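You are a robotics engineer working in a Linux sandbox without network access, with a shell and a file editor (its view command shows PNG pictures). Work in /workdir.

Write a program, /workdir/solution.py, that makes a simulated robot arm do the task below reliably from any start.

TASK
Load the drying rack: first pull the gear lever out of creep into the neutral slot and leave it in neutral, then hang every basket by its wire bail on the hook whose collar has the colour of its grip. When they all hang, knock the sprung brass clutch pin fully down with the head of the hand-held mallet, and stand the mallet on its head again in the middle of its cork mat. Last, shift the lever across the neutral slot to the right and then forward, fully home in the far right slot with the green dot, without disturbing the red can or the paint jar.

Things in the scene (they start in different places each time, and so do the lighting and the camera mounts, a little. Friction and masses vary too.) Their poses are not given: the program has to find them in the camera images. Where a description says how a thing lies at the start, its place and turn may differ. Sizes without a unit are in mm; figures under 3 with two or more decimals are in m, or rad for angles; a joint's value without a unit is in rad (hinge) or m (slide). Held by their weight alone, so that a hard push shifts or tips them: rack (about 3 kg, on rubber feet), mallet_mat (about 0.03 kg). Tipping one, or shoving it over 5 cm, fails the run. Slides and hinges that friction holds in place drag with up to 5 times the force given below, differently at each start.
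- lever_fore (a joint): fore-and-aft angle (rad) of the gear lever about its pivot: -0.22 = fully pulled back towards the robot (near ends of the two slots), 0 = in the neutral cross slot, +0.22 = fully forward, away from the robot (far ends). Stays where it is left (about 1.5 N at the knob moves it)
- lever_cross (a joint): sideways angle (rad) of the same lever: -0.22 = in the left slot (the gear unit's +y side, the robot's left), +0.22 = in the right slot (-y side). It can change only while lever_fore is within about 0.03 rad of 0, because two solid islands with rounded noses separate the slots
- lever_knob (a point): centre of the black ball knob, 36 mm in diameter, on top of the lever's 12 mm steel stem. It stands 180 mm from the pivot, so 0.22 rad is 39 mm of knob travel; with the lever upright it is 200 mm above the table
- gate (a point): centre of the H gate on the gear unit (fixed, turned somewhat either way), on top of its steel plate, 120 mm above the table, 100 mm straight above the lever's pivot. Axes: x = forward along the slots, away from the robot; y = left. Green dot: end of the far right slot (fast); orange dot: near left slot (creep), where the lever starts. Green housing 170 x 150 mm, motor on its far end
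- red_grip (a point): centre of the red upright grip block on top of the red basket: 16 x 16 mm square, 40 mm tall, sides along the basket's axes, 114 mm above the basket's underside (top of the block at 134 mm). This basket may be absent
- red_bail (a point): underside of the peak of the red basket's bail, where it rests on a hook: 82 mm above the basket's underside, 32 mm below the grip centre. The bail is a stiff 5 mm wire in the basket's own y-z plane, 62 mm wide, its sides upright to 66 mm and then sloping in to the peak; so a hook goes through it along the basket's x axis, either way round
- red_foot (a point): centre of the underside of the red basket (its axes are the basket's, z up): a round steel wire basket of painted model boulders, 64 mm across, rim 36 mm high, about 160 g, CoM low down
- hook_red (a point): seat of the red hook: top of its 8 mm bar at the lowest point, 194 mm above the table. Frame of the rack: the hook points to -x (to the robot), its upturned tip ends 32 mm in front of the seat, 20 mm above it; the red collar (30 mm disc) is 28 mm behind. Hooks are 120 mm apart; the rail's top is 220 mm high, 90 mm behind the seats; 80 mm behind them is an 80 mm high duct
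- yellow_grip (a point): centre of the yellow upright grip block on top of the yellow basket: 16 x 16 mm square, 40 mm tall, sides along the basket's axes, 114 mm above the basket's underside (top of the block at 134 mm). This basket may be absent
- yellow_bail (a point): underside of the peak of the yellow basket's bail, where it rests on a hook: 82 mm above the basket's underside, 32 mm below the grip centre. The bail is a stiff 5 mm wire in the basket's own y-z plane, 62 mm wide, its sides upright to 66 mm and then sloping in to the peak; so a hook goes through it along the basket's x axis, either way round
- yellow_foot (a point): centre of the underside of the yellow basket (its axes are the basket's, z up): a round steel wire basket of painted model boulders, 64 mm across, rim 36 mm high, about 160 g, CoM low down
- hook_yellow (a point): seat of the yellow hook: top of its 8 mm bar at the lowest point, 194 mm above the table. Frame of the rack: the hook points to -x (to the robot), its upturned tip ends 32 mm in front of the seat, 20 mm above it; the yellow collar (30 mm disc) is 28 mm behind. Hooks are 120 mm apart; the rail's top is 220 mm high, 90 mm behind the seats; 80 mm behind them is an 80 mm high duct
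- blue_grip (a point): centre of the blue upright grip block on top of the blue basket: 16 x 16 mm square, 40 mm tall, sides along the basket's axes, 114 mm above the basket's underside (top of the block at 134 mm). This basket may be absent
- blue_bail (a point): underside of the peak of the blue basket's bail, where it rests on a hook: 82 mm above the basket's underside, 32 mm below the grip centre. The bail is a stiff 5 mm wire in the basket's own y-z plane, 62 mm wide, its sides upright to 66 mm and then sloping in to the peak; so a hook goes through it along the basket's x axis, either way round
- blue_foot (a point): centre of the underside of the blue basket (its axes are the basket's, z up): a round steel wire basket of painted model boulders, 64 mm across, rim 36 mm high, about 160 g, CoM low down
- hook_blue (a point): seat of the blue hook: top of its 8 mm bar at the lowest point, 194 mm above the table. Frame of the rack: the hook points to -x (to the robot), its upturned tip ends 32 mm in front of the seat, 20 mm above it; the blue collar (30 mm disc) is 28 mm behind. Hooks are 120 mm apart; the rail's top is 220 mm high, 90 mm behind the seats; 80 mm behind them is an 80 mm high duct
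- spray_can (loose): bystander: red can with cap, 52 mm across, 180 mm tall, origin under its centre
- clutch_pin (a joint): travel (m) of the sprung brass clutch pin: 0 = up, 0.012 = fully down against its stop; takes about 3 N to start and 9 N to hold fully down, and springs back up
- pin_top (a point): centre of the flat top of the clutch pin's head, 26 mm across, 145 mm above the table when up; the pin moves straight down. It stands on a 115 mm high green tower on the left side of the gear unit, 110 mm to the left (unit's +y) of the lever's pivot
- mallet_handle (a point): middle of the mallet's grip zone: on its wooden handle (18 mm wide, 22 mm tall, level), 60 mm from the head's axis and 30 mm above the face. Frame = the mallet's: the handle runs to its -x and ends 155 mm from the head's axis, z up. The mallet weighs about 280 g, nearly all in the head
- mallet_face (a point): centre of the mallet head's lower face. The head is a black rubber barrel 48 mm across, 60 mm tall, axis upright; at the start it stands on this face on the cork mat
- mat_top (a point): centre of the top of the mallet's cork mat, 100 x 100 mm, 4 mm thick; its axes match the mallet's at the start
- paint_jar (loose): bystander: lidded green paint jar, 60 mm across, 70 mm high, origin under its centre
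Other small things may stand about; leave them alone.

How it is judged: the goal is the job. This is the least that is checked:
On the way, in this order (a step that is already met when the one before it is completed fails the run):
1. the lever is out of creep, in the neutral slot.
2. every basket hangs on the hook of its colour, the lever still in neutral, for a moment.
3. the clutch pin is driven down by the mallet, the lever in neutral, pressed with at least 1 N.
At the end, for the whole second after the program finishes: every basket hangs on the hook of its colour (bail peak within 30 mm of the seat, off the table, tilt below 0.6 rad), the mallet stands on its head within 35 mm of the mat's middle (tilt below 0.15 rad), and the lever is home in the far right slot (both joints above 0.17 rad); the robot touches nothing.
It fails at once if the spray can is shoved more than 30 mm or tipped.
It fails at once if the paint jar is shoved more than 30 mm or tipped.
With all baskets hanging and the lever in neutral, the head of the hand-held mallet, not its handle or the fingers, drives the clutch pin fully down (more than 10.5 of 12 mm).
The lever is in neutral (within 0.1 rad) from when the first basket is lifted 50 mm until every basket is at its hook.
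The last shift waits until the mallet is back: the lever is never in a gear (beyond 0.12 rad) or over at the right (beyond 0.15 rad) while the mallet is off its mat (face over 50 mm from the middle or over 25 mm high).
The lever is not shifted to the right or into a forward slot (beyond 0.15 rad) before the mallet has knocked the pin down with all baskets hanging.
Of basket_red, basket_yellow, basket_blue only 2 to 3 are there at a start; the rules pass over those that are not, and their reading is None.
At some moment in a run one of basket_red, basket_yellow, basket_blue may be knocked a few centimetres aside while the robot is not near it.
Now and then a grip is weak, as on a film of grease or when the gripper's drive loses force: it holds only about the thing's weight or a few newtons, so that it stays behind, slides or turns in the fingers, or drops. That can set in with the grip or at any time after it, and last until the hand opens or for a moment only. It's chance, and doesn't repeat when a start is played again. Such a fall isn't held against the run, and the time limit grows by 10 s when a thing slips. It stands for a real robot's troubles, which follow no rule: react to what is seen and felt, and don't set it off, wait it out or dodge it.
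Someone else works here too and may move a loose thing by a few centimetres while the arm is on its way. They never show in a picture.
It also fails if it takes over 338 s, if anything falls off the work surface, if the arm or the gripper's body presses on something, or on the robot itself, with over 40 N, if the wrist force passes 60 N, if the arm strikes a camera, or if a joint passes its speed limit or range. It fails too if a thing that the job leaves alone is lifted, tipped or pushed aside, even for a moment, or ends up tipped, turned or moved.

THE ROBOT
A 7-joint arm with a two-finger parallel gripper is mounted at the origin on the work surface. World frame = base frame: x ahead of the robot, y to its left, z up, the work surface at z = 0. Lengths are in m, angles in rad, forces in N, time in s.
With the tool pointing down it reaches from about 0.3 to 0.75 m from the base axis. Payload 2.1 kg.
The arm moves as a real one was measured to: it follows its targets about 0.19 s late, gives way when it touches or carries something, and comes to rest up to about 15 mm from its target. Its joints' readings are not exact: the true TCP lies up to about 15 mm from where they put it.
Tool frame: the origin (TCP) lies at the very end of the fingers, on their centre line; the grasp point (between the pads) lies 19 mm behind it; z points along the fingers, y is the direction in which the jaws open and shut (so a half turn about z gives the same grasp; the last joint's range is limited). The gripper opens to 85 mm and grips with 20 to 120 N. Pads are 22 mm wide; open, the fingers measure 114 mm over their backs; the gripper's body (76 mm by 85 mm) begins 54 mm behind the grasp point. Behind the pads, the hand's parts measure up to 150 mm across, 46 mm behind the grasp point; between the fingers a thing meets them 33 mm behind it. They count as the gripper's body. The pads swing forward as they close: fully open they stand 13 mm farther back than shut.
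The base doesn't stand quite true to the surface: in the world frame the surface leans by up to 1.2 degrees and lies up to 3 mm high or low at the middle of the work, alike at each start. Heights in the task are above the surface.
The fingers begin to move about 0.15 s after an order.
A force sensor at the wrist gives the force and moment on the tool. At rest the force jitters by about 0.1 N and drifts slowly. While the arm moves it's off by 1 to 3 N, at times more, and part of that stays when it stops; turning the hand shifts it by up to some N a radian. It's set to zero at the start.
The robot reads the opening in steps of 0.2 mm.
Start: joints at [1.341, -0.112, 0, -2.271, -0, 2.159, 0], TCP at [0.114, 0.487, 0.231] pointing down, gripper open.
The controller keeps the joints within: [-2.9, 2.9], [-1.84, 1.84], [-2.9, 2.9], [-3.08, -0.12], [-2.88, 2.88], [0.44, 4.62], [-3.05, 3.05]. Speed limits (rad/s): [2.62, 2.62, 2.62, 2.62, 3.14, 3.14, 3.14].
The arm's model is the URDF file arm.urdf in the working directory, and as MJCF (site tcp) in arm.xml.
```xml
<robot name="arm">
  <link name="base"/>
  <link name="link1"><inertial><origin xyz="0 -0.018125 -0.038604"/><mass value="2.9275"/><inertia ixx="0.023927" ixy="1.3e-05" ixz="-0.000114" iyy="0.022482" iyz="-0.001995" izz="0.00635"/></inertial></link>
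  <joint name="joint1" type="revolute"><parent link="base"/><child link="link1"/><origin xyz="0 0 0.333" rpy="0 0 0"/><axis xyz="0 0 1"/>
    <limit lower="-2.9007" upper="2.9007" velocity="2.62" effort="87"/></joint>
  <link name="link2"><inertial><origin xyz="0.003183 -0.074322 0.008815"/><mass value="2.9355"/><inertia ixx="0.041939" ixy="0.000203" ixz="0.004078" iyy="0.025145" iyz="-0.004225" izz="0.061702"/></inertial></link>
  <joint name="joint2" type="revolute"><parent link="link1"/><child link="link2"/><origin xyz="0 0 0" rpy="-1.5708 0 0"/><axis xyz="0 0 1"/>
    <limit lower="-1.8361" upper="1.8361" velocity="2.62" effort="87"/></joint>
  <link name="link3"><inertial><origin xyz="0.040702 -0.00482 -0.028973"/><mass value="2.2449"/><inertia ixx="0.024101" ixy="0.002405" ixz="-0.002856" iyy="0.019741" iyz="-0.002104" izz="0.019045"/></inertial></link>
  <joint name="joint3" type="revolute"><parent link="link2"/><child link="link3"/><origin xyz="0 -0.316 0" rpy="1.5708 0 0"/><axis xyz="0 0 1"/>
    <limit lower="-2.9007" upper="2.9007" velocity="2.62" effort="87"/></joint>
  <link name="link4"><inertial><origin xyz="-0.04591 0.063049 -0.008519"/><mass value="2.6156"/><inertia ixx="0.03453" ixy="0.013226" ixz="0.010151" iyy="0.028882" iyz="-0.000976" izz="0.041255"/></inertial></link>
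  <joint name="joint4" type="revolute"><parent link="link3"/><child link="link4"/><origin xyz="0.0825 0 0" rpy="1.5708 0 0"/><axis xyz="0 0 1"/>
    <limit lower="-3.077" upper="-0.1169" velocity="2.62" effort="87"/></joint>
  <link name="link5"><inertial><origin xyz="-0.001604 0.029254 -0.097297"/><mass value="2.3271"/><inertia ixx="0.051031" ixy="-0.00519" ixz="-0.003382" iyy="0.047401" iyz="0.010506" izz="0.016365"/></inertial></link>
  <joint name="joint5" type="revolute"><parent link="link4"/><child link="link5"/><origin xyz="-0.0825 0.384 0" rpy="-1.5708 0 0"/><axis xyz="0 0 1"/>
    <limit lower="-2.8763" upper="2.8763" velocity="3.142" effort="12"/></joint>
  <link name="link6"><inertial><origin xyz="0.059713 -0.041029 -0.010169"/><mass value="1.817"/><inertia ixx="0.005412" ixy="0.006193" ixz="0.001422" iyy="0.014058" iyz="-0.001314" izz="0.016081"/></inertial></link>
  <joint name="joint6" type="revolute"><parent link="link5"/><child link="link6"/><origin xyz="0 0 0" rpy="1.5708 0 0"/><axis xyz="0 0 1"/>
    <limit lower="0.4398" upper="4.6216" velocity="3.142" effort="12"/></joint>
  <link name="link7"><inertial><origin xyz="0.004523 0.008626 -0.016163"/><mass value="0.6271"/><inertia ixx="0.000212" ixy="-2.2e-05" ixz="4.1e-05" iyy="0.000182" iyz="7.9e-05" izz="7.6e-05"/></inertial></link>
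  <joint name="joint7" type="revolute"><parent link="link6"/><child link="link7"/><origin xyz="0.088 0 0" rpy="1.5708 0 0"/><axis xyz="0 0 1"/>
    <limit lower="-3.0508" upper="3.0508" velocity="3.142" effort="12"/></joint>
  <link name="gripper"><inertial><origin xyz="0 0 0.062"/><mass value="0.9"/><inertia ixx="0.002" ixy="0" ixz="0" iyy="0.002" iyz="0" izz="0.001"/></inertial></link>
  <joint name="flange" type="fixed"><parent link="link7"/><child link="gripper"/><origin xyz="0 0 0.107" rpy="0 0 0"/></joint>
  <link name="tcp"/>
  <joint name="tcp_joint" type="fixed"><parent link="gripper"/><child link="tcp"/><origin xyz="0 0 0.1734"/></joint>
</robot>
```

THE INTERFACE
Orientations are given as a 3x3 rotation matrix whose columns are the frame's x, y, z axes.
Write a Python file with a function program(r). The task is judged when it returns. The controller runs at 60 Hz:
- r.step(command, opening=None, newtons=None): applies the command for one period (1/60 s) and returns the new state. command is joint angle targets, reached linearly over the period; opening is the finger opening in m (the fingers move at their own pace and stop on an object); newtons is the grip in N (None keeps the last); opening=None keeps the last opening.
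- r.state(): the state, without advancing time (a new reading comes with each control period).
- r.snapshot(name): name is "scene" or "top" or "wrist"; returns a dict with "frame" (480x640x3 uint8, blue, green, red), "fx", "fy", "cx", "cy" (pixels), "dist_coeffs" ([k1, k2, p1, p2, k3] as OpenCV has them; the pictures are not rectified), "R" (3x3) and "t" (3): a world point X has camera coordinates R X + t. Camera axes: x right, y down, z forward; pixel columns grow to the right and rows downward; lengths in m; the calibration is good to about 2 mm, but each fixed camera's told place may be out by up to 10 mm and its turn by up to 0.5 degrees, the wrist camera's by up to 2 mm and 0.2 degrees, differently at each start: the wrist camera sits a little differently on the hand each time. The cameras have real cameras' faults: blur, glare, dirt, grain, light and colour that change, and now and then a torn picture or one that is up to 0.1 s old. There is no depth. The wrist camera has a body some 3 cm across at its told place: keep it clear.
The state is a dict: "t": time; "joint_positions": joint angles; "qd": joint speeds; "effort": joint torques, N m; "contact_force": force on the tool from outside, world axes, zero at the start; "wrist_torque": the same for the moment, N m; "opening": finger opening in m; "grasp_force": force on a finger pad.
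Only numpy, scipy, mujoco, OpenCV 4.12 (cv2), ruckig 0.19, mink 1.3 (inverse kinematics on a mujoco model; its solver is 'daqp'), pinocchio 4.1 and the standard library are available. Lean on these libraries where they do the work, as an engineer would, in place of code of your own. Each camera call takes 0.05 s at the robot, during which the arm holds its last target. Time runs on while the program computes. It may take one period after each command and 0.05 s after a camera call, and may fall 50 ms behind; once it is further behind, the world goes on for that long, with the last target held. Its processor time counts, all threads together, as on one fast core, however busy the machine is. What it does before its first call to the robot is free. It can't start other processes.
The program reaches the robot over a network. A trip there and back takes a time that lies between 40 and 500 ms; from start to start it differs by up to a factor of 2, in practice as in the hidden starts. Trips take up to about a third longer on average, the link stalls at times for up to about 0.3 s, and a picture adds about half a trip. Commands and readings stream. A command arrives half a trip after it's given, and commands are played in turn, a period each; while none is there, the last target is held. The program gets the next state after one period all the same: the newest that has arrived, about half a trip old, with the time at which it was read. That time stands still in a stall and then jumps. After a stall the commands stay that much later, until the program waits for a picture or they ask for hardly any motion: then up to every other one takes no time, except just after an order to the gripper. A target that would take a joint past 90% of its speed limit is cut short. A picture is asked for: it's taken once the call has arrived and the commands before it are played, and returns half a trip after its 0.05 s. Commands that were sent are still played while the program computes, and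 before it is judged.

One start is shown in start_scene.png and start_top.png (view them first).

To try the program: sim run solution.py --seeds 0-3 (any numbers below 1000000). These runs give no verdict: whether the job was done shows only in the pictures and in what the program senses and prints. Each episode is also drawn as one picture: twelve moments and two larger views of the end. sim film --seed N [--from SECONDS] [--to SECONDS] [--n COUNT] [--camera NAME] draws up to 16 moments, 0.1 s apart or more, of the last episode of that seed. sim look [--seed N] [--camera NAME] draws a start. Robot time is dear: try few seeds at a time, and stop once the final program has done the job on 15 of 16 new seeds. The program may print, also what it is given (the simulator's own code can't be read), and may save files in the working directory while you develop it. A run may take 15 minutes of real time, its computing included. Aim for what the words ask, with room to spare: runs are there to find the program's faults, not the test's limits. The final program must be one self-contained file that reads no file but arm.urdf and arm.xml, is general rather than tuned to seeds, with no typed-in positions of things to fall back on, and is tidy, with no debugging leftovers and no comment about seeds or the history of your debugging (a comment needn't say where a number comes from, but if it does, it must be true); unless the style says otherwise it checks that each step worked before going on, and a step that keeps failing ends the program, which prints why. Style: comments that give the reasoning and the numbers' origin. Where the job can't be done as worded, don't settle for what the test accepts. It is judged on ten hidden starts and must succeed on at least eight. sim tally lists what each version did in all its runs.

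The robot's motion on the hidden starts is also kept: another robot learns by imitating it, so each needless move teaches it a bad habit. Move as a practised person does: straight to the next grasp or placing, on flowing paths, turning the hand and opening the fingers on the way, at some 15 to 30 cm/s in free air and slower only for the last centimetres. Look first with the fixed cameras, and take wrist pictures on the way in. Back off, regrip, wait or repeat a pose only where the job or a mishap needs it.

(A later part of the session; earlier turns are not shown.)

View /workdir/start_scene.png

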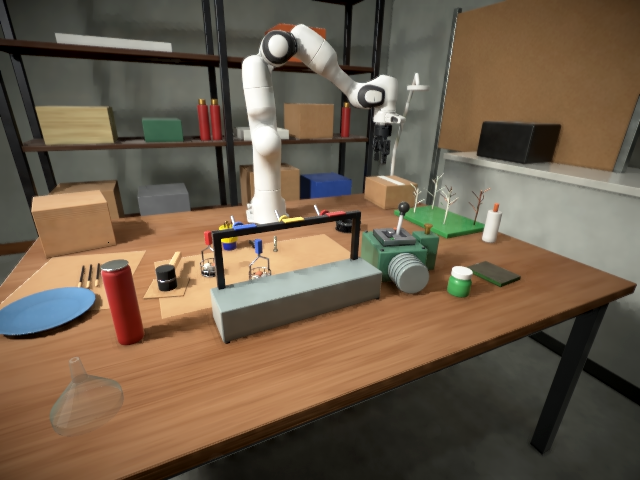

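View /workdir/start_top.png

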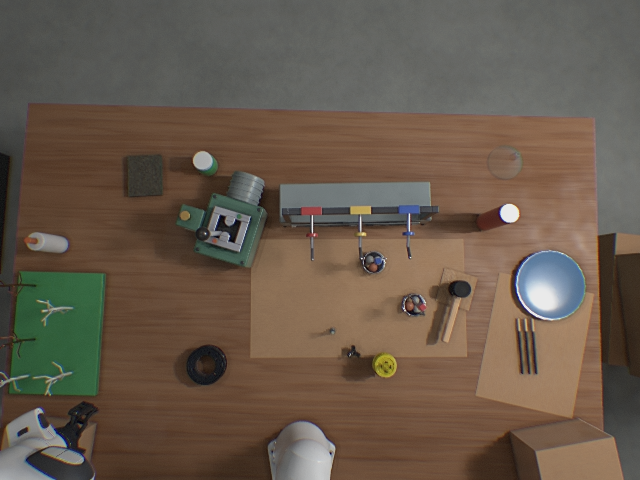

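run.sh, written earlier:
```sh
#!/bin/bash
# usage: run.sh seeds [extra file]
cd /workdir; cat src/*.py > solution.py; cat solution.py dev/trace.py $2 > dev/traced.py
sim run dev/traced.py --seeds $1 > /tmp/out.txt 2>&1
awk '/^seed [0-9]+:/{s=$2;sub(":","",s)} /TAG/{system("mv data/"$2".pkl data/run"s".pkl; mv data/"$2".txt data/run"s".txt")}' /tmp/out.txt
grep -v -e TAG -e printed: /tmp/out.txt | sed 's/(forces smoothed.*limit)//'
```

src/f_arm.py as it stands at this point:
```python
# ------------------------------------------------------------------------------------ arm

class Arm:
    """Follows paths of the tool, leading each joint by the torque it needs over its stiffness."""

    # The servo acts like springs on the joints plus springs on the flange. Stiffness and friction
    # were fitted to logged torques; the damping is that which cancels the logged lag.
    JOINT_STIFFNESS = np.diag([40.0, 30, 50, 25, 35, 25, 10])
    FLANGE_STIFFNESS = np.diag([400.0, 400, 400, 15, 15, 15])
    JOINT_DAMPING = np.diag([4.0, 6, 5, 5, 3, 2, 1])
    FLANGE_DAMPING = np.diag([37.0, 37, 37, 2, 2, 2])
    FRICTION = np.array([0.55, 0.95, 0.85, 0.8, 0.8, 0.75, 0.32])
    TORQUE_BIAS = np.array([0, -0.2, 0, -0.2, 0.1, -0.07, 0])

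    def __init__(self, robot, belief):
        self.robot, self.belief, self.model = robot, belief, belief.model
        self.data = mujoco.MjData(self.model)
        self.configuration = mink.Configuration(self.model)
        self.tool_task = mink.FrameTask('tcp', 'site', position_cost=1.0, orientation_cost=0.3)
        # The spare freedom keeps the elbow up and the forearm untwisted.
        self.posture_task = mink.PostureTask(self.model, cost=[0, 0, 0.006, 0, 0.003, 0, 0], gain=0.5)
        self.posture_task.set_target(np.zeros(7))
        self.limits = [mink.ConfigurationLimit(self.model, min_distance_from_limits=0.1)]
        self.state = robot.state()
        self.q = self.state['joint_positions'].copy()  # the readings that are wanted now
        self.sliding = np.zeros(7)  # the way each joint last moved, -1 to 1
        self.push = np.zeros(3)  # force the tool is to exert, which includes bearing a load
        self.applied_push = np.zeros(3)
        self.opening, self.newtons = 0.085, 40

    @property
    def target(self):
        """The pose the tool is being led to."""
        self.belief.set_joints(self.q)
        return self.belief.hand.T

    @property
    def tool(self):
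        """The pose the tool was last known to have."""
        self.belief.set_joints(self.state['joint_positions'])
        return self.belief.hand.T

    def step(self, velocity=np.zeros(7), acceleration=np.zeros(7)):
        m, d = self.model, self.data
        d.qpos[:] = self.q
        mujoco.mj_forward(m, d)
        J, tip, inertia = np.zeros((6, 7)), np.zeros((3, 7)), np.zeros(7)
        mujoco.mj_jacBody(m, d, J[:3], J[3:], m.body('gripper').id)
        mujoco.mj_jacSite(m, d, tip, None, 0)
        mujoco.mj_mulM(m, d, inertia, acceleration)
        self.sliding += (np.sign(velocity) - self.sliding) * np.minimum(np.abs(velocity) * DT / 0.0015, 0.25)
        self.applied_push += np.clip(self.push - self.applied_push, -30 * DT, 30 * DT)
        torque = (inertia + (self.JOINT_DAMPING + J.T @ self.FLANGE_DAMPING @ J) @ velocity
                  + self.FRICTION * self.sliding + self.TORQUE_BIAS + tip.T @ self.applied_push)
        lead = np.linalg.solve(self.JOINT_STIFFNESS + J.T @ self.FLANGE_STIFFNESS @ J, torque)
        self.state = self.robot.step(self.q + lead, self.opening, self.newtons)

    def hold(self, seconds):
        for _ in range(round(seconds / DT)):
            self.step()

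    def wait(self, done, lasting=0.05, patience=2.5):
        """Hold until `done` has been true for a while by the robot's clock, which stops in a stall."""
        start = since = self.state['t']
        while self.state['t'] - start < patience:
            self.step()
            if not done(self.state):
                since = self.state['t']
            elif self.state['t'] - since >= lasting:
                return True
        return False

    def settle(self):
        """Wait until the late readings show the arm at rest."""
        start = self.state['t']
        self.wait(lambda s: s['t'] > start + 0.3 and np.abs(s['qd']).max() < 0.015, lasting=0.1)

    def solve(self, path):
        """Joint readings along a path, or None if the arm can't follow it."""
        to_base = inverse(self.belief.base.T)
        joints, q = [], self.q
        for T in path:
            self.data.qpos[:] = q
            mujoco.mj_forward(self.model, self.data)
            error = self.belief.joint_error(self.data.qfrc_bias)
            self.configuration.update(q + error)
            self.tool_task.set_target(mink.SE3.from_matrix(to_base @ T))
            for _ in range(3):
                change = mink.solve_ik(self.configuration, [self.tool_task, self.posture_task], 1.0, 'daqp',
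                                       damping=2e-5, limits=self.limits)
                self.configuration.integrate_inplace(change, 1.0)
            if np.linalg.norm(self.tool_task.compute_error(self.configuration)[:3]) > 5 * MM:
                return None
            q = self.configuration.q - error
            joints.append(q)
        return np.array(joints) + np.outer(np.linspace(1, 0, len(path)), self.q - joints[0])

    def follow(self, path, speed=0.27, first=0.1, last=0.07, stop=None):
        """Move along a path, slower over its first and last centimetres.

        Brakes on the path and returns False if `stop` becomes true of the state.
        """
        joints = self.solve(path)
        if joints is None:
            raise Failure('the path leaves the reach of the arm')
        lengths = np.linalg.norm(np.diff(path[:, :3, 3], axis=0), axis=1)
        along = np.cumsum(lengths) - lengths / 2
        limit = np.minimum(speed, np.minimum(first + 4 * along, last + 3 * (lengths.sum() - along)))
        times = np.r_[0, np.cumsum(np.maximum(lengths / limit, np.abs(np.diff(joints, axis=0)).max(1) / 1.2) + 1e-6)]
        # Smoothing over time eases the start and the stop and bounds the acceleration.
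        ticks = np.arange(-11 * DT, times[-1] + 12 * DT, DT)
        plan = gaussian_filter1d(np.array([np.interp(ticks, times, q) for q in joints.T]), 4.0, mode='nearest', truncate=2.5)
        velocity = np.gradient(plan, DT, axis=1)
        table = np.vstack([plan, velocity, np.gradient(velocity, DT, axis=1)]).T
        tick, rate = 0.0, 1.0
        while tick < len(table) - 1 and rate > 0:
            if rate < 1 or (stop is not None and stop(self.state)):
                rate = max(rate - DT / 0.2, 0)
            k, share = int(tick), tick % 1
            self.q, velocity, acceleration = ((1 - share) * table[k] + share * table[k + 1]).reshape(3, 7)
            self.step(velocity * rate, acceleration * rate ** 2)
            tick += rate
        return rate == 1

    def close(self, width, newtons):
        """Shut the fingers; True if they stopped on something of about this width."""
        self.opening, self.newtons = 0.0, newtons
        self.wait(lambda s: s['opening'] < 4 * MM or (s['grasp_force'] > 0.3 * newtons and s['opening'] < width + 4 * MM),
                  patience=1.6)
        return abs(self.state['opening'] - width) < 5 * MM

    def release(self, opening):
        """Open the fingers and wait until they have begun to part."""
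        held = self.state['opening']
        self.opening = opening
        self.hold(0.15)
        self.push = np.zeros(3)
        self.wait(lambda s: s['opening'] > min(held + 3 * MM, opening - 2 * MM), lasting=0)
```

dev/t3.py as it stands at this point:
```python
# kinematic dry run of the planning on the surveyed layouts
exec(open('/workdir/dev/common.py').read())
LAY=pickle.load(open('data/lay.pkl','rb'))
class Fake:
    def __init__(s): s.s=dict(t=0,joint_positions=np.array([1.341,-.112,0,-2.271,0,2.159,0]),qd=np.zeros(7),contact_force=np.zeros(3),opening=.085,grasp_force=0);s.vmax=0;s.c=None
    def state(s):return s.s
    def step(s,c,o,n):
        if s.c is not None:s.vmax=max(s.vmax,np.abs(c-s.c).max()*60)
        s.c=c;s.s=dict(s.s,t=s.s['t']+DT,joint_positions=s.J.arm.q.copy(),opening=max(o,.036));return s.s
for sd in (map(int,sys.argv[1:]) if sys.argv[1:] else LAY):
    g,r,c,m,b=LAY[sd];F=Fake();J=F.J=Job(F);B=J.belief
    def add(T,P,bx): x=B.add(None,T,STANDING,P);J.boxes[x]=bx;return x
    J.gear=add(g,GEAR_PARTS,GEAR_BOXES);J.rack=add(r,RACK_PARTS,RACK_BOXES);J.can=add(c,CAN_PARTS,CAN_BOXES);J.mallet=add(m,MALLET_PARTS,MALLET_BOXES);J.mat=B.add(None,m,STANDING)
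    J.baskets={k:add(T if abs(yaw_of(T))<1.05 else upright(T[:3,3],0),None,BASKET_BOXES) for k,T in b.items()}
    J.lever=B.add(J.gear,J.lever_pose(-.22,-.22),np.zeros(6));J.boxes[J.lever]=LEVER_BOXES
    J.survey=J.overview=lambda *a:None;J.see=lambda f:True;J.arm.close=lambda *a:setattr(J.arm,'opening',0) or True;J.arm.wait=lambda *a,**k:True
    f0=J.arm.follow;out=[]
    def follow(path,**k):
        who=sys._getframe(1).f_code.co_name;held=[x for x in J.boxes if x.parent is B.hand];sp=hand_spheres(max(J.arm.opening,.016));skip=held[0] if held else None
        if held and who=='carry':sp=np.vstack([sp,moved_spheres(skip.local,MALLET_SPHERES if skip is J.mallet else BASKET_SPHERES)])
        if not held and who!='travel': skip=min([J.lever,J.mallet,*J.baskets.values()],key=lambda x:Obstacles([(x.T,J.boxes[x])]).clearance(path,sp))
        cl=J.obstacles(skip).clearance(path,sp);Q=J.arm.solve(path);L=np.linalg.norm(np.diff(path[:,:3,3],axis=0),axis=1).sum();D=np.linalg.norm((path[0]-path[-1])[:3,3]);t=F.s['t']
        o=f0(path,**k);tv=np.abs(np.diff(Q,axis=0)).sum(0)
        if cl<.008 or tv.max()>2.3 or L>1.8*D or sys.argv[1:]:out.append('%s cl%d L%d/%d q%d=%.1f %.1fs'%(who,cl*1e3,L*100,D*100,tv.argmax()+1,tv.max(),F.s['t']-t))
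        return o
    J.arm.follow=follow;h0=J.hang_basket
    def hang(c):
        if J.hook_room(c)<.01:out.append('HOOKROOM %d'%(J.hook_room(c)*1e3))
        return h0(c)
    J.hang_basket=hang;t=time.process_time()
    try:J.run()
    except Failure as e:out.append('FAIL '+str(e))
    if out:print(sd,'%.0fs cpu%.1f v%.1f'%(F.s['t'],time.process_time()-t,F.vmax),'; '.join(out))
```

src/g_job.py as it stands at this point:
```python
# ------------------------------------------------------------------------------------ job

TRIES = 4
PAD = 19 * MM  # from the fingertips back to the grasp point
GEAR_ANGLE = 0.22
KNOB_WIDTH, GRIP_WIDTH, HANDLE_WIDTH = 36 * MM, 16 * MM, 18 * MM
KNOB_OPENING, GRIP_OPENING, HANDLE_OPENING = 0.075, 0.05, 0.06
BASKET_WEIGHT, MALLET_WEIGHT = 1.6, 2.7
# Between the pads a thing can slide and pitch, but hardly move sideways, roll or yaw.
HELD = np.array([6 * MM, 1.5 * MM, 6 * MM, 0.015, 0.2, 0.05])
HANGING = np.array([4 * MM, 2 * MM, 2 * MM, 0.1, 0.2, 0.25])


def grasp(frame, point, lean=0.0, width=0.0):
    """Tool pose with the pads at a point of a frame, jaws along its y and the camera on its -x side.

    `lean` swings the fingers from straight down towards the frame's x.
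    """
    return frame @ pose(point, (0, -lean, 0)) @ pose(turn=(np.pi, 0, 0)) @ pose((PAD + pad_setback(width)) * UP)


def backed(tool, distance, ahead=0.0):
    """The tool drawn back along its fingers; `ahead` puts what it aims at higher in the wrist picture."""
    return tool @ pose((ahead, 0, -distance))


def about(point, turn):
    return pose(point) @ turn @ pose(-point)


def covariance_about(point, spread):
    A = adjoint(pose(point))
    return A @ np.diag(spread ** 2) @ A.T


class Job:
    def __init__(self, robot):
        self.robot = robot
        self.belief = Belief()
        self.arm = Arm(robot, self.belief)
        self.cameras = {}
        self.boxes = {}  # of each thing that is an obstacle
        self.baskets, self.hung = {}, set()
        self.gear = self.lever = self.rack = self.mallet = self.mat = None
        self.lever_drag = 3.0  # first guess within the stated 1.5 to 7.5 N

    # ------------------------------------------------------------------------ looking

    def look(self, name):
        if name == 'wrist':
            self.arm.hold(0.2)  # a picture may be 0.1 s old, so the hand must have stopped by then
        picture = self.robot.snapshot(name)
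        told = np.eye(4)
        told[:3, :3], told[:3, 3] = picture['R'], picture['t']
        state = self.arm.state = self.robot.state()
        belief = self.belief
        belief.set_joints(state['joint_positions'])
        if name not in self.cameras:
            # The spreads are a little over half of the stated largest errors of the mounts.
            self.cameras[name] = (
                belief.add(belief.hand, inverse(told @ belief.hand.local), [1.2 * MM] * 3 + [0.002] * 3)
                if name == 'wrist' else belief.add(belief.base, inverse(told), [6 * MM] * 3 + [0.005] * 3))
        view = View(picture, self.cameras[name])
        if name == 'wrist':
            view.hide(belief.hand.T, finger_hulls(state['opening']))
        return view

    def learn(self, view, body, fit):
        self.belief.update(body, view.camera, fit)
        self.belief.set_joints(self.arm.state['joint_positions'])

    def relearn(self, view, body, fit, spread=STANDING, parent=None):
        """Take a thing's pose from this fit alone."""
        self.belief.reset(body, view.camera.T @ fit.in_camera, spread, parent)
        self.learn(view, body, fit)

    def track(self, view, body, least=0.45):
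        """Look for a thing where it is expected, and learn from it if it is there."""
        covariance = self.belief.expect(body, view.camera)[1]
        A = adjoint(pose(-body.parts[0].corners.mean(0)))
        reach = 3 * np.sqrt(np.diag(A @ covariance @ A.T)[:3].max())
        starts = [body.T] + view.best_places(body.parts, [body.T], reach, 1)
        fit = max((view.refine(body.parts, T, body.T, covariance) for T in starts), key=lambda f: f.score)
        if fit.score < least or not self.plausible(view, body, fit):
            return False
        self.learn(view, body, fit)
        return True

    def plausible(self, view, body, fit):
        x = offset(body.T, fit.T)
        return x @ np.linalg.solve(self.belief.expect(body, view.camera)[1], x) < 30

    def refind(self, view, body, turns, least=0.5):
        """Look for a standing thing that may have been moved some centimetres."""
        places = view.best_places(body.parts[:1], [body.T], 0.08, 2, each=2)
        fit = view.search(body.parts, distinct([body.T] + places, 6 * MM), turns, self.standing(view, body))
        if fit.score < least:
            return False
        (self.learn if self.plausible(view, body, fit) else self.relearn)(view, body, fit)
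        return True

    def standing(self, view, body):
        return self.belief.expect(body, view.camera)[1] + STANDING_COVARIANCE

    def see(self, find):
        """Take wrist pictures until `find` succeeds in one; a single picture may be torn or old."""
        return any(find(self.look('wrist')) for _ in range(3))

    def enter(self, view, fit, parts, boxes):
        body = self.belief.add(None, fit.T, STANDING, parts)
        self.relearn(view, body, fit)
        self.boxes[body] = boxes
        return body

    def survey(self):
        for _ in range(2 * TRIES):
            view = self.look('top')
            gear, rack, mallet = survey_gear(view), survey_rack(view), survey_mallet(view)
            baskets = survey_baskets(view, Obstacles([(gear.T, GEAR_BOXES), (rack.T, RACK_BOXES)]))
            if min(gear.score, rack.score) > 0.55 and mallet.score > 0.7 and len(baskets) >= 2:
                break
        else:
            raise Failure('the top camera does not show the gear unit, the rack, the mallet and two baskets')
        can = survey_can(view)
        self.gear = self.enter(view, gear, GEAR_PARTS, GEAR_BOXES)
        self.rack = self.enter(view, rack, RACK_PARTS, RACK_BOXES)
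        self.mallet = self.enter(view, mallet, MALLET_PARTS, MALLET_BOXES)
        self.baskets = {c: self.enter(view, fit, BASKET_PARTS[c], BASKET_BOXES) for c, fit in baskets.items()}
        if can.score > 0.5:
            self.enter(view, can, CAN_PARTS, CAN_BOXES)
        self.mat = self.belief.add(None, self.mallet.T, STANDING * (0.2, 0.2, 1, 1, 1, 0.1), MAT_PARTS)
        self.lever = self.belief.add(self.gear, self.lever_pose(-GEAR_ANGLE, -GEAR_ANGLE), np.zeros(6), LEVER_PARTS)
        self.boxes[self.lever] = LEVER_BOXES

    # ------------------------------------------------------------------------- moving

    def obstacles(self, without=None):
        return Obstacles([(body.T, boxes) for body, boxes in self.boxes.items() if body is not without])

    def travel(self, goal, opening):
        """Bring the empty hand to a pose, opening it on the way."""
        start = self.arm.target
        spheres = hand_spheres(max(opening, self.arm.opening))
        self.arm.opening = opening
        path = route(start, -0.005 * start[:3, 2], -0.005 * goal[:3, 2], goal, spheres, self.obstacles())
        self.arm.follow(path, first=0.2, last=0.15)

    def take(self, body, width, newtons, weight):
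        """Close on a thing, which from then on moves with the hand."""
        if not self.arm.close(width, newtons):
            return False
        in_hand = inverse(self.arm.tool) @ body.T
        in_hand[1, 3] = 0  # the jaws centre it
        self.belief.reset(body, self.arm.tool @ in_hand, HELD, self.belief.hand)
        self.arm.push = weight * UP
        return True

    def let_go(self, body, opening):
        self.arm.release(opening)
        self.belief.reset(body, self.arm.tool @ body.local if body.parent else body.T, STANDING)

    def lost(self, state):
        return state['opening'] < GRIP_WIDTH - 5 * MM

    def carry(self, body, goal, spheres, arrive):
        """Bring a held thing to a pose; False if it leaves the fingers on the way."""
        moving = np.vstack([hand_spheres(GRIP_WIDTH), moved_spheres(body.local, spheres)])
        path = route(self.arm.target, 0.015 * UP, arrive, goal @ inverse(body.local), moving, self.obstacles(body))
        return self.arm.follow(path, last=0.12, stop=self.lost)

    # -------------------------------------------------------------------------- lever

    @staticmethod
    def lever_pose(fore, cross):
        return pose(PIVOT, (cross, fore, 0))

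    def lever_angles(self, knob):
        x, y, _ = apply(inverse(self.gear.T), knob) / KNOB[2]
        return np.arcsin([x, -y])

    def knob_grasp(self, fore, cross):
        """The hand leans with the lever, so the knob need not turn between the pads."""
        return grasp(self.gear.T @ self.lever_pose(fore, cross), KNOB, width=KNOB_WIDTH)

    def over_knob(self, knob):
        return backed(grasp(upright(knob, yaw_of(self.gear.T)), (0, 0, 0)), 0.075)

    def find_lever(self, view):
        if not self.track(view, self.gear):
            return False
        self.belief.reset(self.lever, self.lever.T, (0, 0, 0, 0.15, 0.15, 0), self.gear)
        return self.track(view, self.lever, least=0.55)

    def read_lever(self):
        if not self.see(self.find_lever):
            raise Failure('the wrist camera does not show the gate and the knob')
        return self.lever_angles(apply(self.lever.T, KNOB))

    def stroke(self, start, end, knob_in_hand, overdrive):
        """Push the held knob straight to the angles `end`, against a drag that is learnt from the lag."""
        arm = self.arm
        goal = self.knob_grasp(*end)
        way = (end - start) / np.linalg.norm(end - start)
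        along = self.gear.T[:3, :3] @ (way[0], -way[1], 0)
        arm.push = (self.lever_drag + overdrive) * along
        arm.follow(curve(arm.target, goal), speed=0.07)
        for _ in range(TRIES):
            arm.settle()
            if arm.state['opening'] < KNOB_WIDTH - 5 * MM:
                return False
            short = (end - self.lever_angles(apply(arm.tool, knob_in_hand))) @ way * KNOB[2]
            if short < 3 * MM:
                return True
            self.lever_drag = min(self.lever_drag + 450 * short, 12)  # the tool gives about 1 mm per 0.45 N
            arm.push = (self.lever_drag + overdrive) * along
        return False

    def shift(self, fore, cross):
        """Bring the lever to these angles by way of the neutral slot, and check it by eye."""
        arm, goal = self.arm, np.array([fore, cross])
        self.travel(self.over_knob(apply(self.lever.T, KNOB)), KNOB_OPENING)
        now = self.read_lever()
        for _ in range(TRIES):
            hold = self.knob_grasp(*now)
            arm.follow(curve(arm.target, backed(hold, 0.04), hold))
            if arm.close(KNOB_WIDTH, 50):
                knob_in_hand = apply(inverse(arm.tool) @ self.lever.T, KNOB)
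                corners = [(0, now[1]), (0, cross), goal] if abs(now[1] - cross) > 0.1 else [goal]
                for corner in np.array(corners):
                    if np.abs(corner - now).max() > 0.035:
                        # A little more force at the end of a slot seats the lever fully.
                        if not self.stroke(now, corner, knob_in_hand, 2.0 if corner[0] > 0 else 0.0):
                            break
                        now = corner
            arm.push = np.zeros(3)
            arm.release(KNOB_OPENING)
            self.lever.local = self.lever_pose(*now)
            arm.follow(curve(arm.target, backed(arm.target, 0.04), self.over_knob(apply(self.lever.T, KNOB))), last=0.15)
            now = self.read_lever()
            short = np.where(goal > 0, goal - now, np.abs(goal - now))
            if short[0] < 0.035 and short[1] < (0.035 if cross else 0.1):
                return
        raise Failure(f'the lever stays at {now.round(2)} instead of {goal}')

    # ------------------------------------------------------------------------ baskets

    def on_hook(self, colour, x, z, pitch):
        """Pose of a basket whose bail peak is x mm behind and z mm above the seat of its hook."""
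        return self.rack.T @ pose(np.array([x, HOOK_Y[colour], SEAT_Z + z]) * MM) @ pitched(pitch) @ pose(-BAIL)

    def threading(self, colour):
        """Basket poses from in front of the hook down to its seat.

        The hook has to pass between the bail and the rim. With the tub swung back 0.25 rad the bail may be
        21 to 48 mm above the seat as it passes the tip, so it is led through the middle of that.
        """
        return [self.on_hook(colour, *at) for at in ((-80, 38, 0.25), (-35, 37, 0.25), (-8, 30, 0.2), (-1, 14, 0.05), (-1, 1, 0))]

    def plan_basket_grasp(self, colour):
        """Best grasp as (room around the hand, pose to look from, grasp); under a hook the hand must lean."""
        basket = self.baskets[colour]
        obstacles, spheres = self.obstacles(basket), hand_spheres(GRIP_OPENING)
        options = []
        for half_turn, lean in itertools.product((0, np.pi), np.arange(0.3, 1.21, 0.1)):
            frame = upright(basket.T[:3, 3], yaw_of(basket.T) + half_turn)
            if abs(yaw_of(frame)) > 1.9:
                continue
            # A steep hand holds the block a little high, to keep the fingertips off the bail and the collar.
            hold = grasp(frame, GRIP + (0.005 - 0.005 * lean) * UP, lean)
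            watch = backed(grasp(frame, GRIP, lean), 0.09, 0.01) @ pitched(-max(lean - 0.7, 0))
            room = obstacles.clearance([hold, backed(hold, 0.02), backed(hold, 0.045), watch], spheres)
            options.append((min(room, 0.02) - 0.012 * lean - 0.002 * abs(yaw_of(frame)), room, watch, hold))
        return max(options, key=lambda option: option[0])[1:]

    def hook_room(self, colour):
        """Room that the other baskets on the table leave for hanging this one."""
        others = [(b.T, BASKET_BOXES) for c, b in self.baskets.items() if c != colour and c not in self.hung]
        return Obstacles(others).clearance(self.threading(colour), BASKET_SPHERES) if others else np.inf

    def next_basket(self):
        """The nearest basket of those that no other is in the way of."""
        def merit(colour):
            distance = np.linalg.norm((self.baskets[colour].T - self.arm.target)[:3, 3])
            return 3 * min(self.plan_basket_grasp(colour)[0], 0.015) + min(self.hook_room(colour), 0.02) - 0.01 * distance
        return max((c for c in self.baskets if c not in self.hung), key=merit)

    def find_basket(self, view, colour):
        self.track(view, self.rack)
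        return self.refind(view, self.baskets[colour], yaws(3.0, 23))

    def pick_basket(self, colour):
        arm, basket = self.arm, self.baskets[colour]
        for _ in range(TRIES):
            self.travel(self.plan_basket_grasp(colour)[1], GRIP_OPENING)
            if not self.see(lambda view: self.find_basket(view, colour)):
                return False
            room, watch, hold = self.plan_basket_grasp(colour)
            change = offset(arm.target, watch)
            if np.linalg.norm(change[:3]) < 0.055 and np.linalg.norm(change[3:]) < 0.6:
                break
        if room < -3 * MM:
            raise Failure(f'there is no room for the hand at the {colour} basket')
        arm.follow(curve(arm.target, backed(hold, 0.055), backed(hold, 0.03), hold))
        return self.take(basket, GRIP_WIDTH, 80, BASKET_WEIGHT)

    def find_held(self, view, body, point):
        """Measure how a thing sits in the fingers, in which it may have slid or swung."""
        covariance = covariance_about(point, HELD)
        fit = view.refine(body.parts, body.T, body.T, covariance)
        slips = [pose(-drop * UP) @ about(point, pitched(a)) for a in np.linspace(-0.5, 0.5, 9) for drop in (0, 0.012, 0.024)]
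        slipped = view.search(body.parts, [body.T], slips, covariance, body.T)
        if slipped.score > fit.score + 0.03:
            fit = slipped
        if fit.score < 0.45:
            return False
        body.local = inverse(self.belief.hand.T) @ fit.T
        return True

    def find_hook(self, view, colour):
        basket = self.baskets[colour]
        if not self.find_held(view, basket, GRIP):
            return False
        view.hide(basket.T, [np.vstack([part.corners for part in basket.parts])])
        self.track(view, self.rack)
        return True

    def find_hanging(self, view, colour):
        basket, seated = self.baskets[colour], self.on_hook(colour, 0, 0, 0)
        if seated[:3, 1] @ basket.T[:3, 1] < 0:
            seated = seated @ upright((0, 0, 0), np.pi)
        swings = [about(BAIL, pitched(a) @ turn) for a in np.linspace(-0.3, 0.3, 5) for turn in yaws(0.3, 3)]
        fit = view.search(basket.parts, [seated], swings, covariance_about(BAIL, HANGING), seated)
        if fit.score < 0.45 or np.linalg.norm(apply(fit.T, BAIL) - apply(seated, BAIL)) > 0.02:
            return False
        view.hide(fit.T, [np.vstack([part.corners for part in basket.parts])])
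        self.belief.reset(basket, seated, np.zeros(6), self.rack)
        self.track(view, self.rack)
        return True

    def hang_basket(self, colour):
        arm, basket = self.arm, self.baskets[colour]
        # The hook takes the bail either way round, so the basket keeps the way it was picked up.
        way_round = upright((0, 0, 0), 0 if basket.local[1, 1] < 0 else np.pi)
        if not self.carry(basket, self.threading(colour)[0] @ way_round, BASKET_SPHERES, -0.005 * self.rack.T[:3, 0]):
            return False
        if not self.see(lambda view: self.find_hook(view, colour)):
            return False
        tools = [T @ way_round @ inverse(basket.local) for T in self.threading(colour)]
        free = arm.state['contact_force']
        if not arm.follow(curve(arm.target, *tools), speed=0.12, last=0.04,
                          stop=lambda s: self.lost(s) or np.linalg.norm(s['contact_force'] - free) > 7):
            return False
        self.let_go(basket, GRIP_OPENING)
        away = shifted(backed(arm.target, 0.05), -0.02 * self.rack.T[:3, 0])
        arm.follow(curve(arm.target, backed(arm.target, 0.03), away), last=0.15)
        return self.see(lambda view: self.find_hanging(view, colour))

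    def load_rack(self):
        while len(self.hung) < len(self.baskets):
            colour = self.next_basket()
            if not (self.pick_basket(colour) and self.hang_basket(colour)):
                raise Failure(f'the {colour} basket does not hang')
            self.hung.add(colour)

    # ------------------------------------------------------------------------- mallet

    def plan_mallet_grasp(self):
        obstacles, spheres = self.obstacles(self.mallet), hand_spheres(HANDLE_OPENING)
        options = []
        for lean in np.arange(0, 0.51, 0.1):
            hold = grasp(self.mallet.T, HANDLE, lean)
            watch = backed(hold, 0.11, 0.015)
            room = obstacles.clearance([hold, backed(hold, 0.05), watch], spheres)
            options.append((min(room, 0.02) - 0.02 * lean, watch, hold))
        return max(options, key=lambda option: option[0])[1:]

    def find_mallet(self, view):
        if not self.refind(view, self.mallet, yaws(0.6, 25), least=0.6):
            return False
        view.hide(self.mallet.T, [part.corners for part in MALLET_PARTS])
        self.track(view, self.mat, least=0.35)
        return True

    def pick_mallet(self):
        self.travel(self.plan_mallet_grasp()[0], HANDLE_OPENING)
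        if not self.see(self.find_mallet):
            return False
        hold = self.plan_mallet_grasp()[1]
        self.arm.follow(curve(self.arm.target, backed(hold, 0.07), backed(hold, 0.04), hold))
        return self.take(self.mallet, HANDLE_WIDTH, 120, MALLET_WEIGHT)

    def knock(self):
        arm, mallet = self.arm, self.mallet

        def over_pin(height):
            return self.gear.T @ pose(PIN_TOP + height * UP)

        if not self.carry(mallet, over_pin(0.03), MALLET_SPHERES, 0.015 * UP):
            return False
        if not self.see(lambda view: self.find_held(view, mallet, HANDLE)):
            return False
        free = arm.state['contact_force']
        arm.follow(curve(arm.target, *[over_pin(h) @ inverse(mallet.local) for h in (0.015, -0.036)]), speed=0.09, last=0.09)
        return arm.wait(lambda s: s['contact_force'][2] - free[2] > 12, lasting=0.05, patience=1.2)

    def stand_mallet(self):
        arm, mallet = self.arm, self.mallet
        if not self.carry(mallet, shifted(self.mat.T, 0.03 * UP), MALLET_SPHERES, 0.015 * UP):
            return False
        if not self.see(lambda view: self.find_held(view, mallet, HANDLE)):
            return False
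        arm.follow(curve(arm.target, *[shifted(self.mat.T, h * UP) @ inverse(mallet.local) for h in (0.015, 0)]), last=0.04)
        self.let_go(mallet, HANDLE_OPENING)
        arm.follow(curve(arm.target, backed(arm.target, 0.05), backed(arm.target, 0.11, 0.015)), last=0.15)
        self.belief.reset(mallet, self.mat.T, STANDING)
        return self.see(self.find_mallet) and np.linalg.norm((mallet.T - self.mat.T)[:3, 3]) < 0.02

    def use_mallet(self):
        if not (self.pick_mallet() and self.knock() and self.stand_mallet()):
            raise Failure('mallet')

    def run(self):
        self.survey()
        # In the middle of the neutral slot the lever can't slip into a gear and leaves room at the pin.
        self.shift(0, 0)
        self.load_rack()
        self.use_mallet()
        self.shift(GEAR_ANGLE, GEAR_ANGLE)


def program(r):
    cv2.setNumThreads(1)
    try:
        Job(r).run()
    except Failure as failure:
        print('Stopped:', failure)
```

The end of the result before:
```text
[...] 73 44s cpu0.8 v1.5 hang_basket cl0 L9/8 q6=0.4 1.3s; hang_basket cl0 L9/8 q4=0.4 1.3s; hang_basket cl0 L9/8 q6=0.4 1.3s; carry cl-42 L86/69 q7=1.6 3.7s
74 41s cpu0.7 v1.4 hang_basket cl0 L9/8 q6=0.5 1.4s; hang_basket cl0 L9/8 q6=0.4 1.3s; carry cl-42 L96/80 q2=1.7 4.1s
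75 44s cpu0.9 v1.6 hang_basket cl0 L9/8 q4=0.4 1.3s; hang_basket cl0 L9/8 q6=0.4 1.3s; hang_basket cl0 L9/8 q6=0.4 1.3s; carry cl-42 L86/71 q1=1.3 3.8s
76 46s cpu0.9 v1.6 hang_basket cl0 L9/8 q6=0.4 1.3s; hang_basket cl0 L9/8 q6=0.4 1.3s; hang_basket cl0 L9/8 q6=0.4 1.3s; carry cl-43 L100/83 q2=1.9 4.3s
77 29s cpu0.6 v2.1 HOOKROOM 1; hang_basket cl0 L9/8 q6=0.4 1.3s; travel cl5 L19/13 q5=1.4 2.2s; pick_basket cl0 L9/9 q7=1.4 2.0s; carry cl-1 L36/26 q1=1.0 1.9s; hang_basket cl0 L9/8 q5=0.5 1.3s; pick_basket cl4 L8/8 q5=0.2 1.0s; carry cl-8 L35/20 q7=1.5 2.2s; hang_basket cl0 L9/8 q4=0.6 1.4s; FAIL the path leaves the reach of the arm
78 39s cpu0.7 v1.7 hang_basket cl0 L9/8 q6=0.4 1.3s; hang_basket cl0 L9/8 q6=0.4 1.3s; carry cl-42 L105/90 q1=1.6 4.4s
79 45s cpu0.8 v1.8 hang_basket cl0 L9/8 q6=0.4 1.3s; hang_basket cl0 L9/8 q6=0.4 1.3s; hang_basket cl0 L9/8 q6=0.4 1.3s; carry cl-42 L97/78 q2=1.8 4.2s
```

```bash
cd /workdir; export OMP_NUM_THREADS=1; python - <<'E'
f='src/f_arm.py';s=open(f).read()
a=s.index("    def solve(self, path):");b=s.index("    def follow(")
s=s[:a]+'''    def joint_error(self, q):
        self.data.qpos[:] = q
        mujoco.mj_forward(self.model, self.data)
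        return self.belief.joint_error(self.data.qfrc_bias)

    def reach_for(self, T, q):
        """Inverse kinematics for one pose in the base frame, starting from q."""
        self.configuration.update(np.clip(q, *self.range))
        self.tool_task.set_target(mink.SE3.from_matrix(T))
        for _ in range(20):
            self.configuration.integrate_inplace(mink.solve_ik(self.configuration, [self.tool_task], 1.0, 'daqp', 1e-3), 1.0)
        return self.configuration.q

    def solve(self, path):
        """Joint readings along a path, or None if the arm can't follow it.

        A leaning hand brings the wrist near its singularity, where solving pose by pose spins the
        forearm. So the whole path is solved at once for the least joint travel, and on a long path
        the hand's turn may stray a little midway.
        """
        m, d, count = self.model, self.data, len(path)
        path = inverse(self.belief.base.T) @ path
        length = max(np.linalg.norm(np.diff(path[:, :3, 3], axis=0), axis=1).sum(), 0.02)
        twist_cost = np.array([0, 0, 60, 0, 25, 0, 0]) * length ** 2  # a long move also untwists the arm
        start = self.q + self.joint_error(self.q)
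        bearing = np.arctan2(path[-1, 1, 3], path[-1, 0, 3])
        untwisted = np.array([bearing, 0, 0, -2.3, 0, 2.4, bearing - yaw_of(path[-1] @ pose(turn=(np.pi, 0, 0)))])
        end = min((self.reach_for(path[-1], seed) for seed in (start, untwisted)),
                  key=lambda q: np.sum((q - start) ** 2 + twist_cost * q ** 2))
        joints = np.linspace(start, end, count)
        s = np.linspace(0, 1, count)
        turn_weight = 0.3 / (1 + 80 * length * np.minimum(s, 1 - s) * (length > 0.12))
        step, bend = np.diff(np.eye(count), axis=0), np.diff(np.eye(count), 2, axis=0)
        effort = 2e-6 * (np.kron(count * (step.T @ step + 10 * bend.T @ bend), np.eye(7))
                         + np.diag(np.outer(3 * s ** 2 / count, twist_cost).ravel()))
        J, turns, miss = np.zeros((count, 6, 7)), np.zeros((count, 3, 3)), np.zeros((count, 6))
        for damping in np.geomspace(1e-3, 1e-6, 14):
            for k, q in enumerate(joints):
                d.qpos[:] = q
                mujoco.mj_kinematics(m, d)
                mujoco.mj_comPos(m, d)
                mujoco.mj_jacSite(m, d, J[k, :3], J[k, 3:], 0)
                miss[k, :3], turns[k] = path[k, :3, 3] - d.site_xpos[0], d.site_xmat[0].reshape(3, 3)
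            miss[:, 3:] = Rotation.from_matrix(path[:, :3, :3] @ turns.transpose(0, 2, 1)).as_rotvec() * turn_weight[:, None]
            J[:, 3:] *= turn_weight[:, None, None]
            normal = block_diag(*(J.transpose(0, 2, 1) @ J + damping * np.eye(7))) + effort
            pull = np.einsum('kij,ki->kj', J, miss).ravel() - effort @ joints.ravel()
            change = np.linalg.solve(normal[7:, 7:], pull[7:]).reshape(-1, 7)
            joints[1:] = np.clip(joints[1:] + change / max(1, np.abs(change).max() / 0.3), *self.range)
        if np.linalg.norm(miss[:, :3], axis=1).max() > 6 * MM:
            return None
        joints -= [self.joint_error(q) for q in joints]
        return joints + np.outer(1 - s, self.q - joints[0])

'''+s[b:]
a=s.index("        self.tool_task =");b=s.index("        self.state = robot.state()")
s=s[:a]+'''        self.tool_task = mink.FrameTask('tcp', 'site', position_cost=1.0, orientation_cost=0.3, lm_damping=0.5)
        self.range = (self.model.jnt_range + (0.12, -0.12)).T
'''+s[b:]
open(f,'w').write(s)
f='src/g_job.py';s=open(f).read()
s=s.replace("def carry(self, body, goal, spheres, arrive):","def carry(self, body, goal, spheres, arrive, lift=0.015):").replace("route(self.arm.target, 0.015 * UP,","route(self.arm.target, lift * UP,").replace("0.03 * UP), MALLET_SPHERES, 0.015 * UP)","0.03 * UP), MALLET_SPHERES, 0.015 * UP, lift=0.08)")
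open(f,'w').write(s)
s=open('dev/t3.py').read()
s=s.replace("if cl<.008 or","if (cl<.006 and not(who=='hang_basket' and cl>-.001) and not(skip is J.mallet and cl<-.04)) or").replace("        o=f0(path,**k);","        ee=[]\n        for q,T in zip(Q if Q is not None else [],path):B.set_joints(q);ee.append(np.linalg.norm(offset(T,B.hand.T).reshape(2,3),axis=1))\n        if ee and(ee[-1][0]>.001 or ee[-1][1]>.01 or np.max(ee)>.15):out.append('IK %s %s %s'%(who,ee[-1],np.max(ee,0)))\n        o=f0(path,**k);")
open('dev/t3.py','w').write(s)
E
python dev/t3.py | cut -c1-260; dev/run.sh 1; cat data/run1.txt
```

```text
0 44s cpu1.6 v1.6 IK carry [0.002 0.003] [0.002 0.007]; pick_basket cl2 L8/8 q5=0.4 1.0s; carry cl2 L20/15 q7=1.7 2.0s
3 11s cpu0.5 v1.4 IK travel [0.002 0.004] [0.002 0.022]; travel cl24 L36/35 q7=2.8 2.9s; FAIL the path leaves the reach of the arm
4 5s cpu0.3 v1.3 FAIL the path leaves the reach of the arm
5 49s cpu1.6 v1.4 pick_basket cl3 L9/8 q1=0.8 1.2s; carry cl3 L19/15 q3=2.3 2.6s
8 5s cpu0.3 v1.3 FAIL the path leaves the reach of the arm
9 6s cpu0.3 v1.3 FAIL the path leaves the reach of the arm
11 13s cpu0.6 v1.9 IK travel [0.002 0.004] [0.003 0.005]; FAIL the path leaves the reach of the arm
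21 20s cpu0.8 v1.8 HOOKROOM -10; carry cl-4 L45/37 q2=1.1 2.2s; FAIL the path leaves the reach of the arm
23 8s cpu0.4 v1.4 FAIL the path leaves the reach of the arm
26 39s cpu1.3 v1.4 travel cl28 L24/24 q7=2.5 2.5s
31 10s cpu0.4 v1.4 FAIL the path leaves the reach of the arm
35 22s cpu0.9 v1.4 FAIL the path leaves the reach of the arm
40 5s cpu0.3 v1.4 FAIL the path leaves the reach of the arm
46 9s cpu0.4 v1.8 FAIL the path leaves the reach of the arm
50 48s cpu1.6 v1.7 carry cl2 L26/23 q6=0.8 1.8s; IK travel [0.003 0.004] [0.003 0.007]
51 26s cpu1.2 v1.4 FAIL the path leaves the reach of the arm
59 27s cpu1.1 v1.3 FAIL the path leaves the reach of the arm
61 21s cpu0.8 v1.4 travel cl5 L21/14 q7=2.0 2.2s; FAIL there is no room for the hand at the yellow basket
62 20s cpu0.8 v1.3 HOOKROOM -15; travel cl-10 L22/8 q6=0.6 1.3s; FAIL there is no room for the hand at the red basket
64 43s cpu1.3 v1.5 IK travel [0.002 0.002] [0.002 0.014]; travel cl34 L23/23 q7=2.4 2.7s
66 5s cpu0.3 v1.3 FAIL the path leaves the reach of the arm
67 12s cpu0.5 v1.4 FAIL the path leaves the reach of the arm
68 27s cpu1.1 v1.3 FAIL the path leaves the reach of the arm
69 6s cpu0.3 v1.3 FAIL the path leaves the reach of the arm
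77 15s cpu0.7 v1.4 HOOKROOM 1; travel cl5 L19/13 q3=1.5 1.8s; pick_basket cl0 L9/9 q1=0.7 1.2s; FAIL the path leaves the reach of the arm
seed 1: ran (15.44 s, 0.84 s of it while the program computed)
  peaks : {'wrist_N': 4.8, 'joint_speed': 0.38}
    13.9 Stopped: the blue basket does not hang
seed 1 drawn, picture: /workdir/pics/film_6_1.png
1 run
0.7 survey -> None 
2.7 travel -> None 
3.4 track gear -> True pic1 0.74 d[ 23.6 -15.9   3.3] r[-0.   -0.03  0.01]
3.4 track lever -> True pic1 0.90 d[ 0. -0.  0.] r[0.   0.02 0.  ]
3.4 read_lever -> [-0.197 -0.214] 
6.4 stroke -> True drag 3.0 at [ 0.013 -0.221]
7.7 stroke -> True drag 3.0 at [ 0.004 -0.004]
9.5 track gear -> True pic2 0.71 d[-0.4 -0.2 -0.3] r[-0. -0.  0.]
9.6 track lever -> True pic2 0.86 d[-0.  0.  0.] r[ 0.01  0.01 -0.  ]
9.6 read_lever -> [0.017 0.007] 
9.6 shift -> None 
10.7 travel -> None 
11.3 track rack -> True pic3 0.76 d[1.4 0.3 1. ] r[-0.   -0.    0.01]
11.4 refind blue -> True pic3 0.64 d[ 2.4 -3.   0.3] r[-0. -0.  0.]
13.0 take blue -> True open 15.0
13.0 pick_basket blue -> True 
13.9 carry blue -> False 
13.9 hang_basket blue -> False 
13.9 Stopped: the blue basket does not hang
13.9 cal [  6.386   0.641   4.234  -4.986  15.421 -12.189  19.676   0.047] [500.   -0.    1.5] r[ 0.01  0.01 -0.  ] [ 0.005  0.006 -0.   ]
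```

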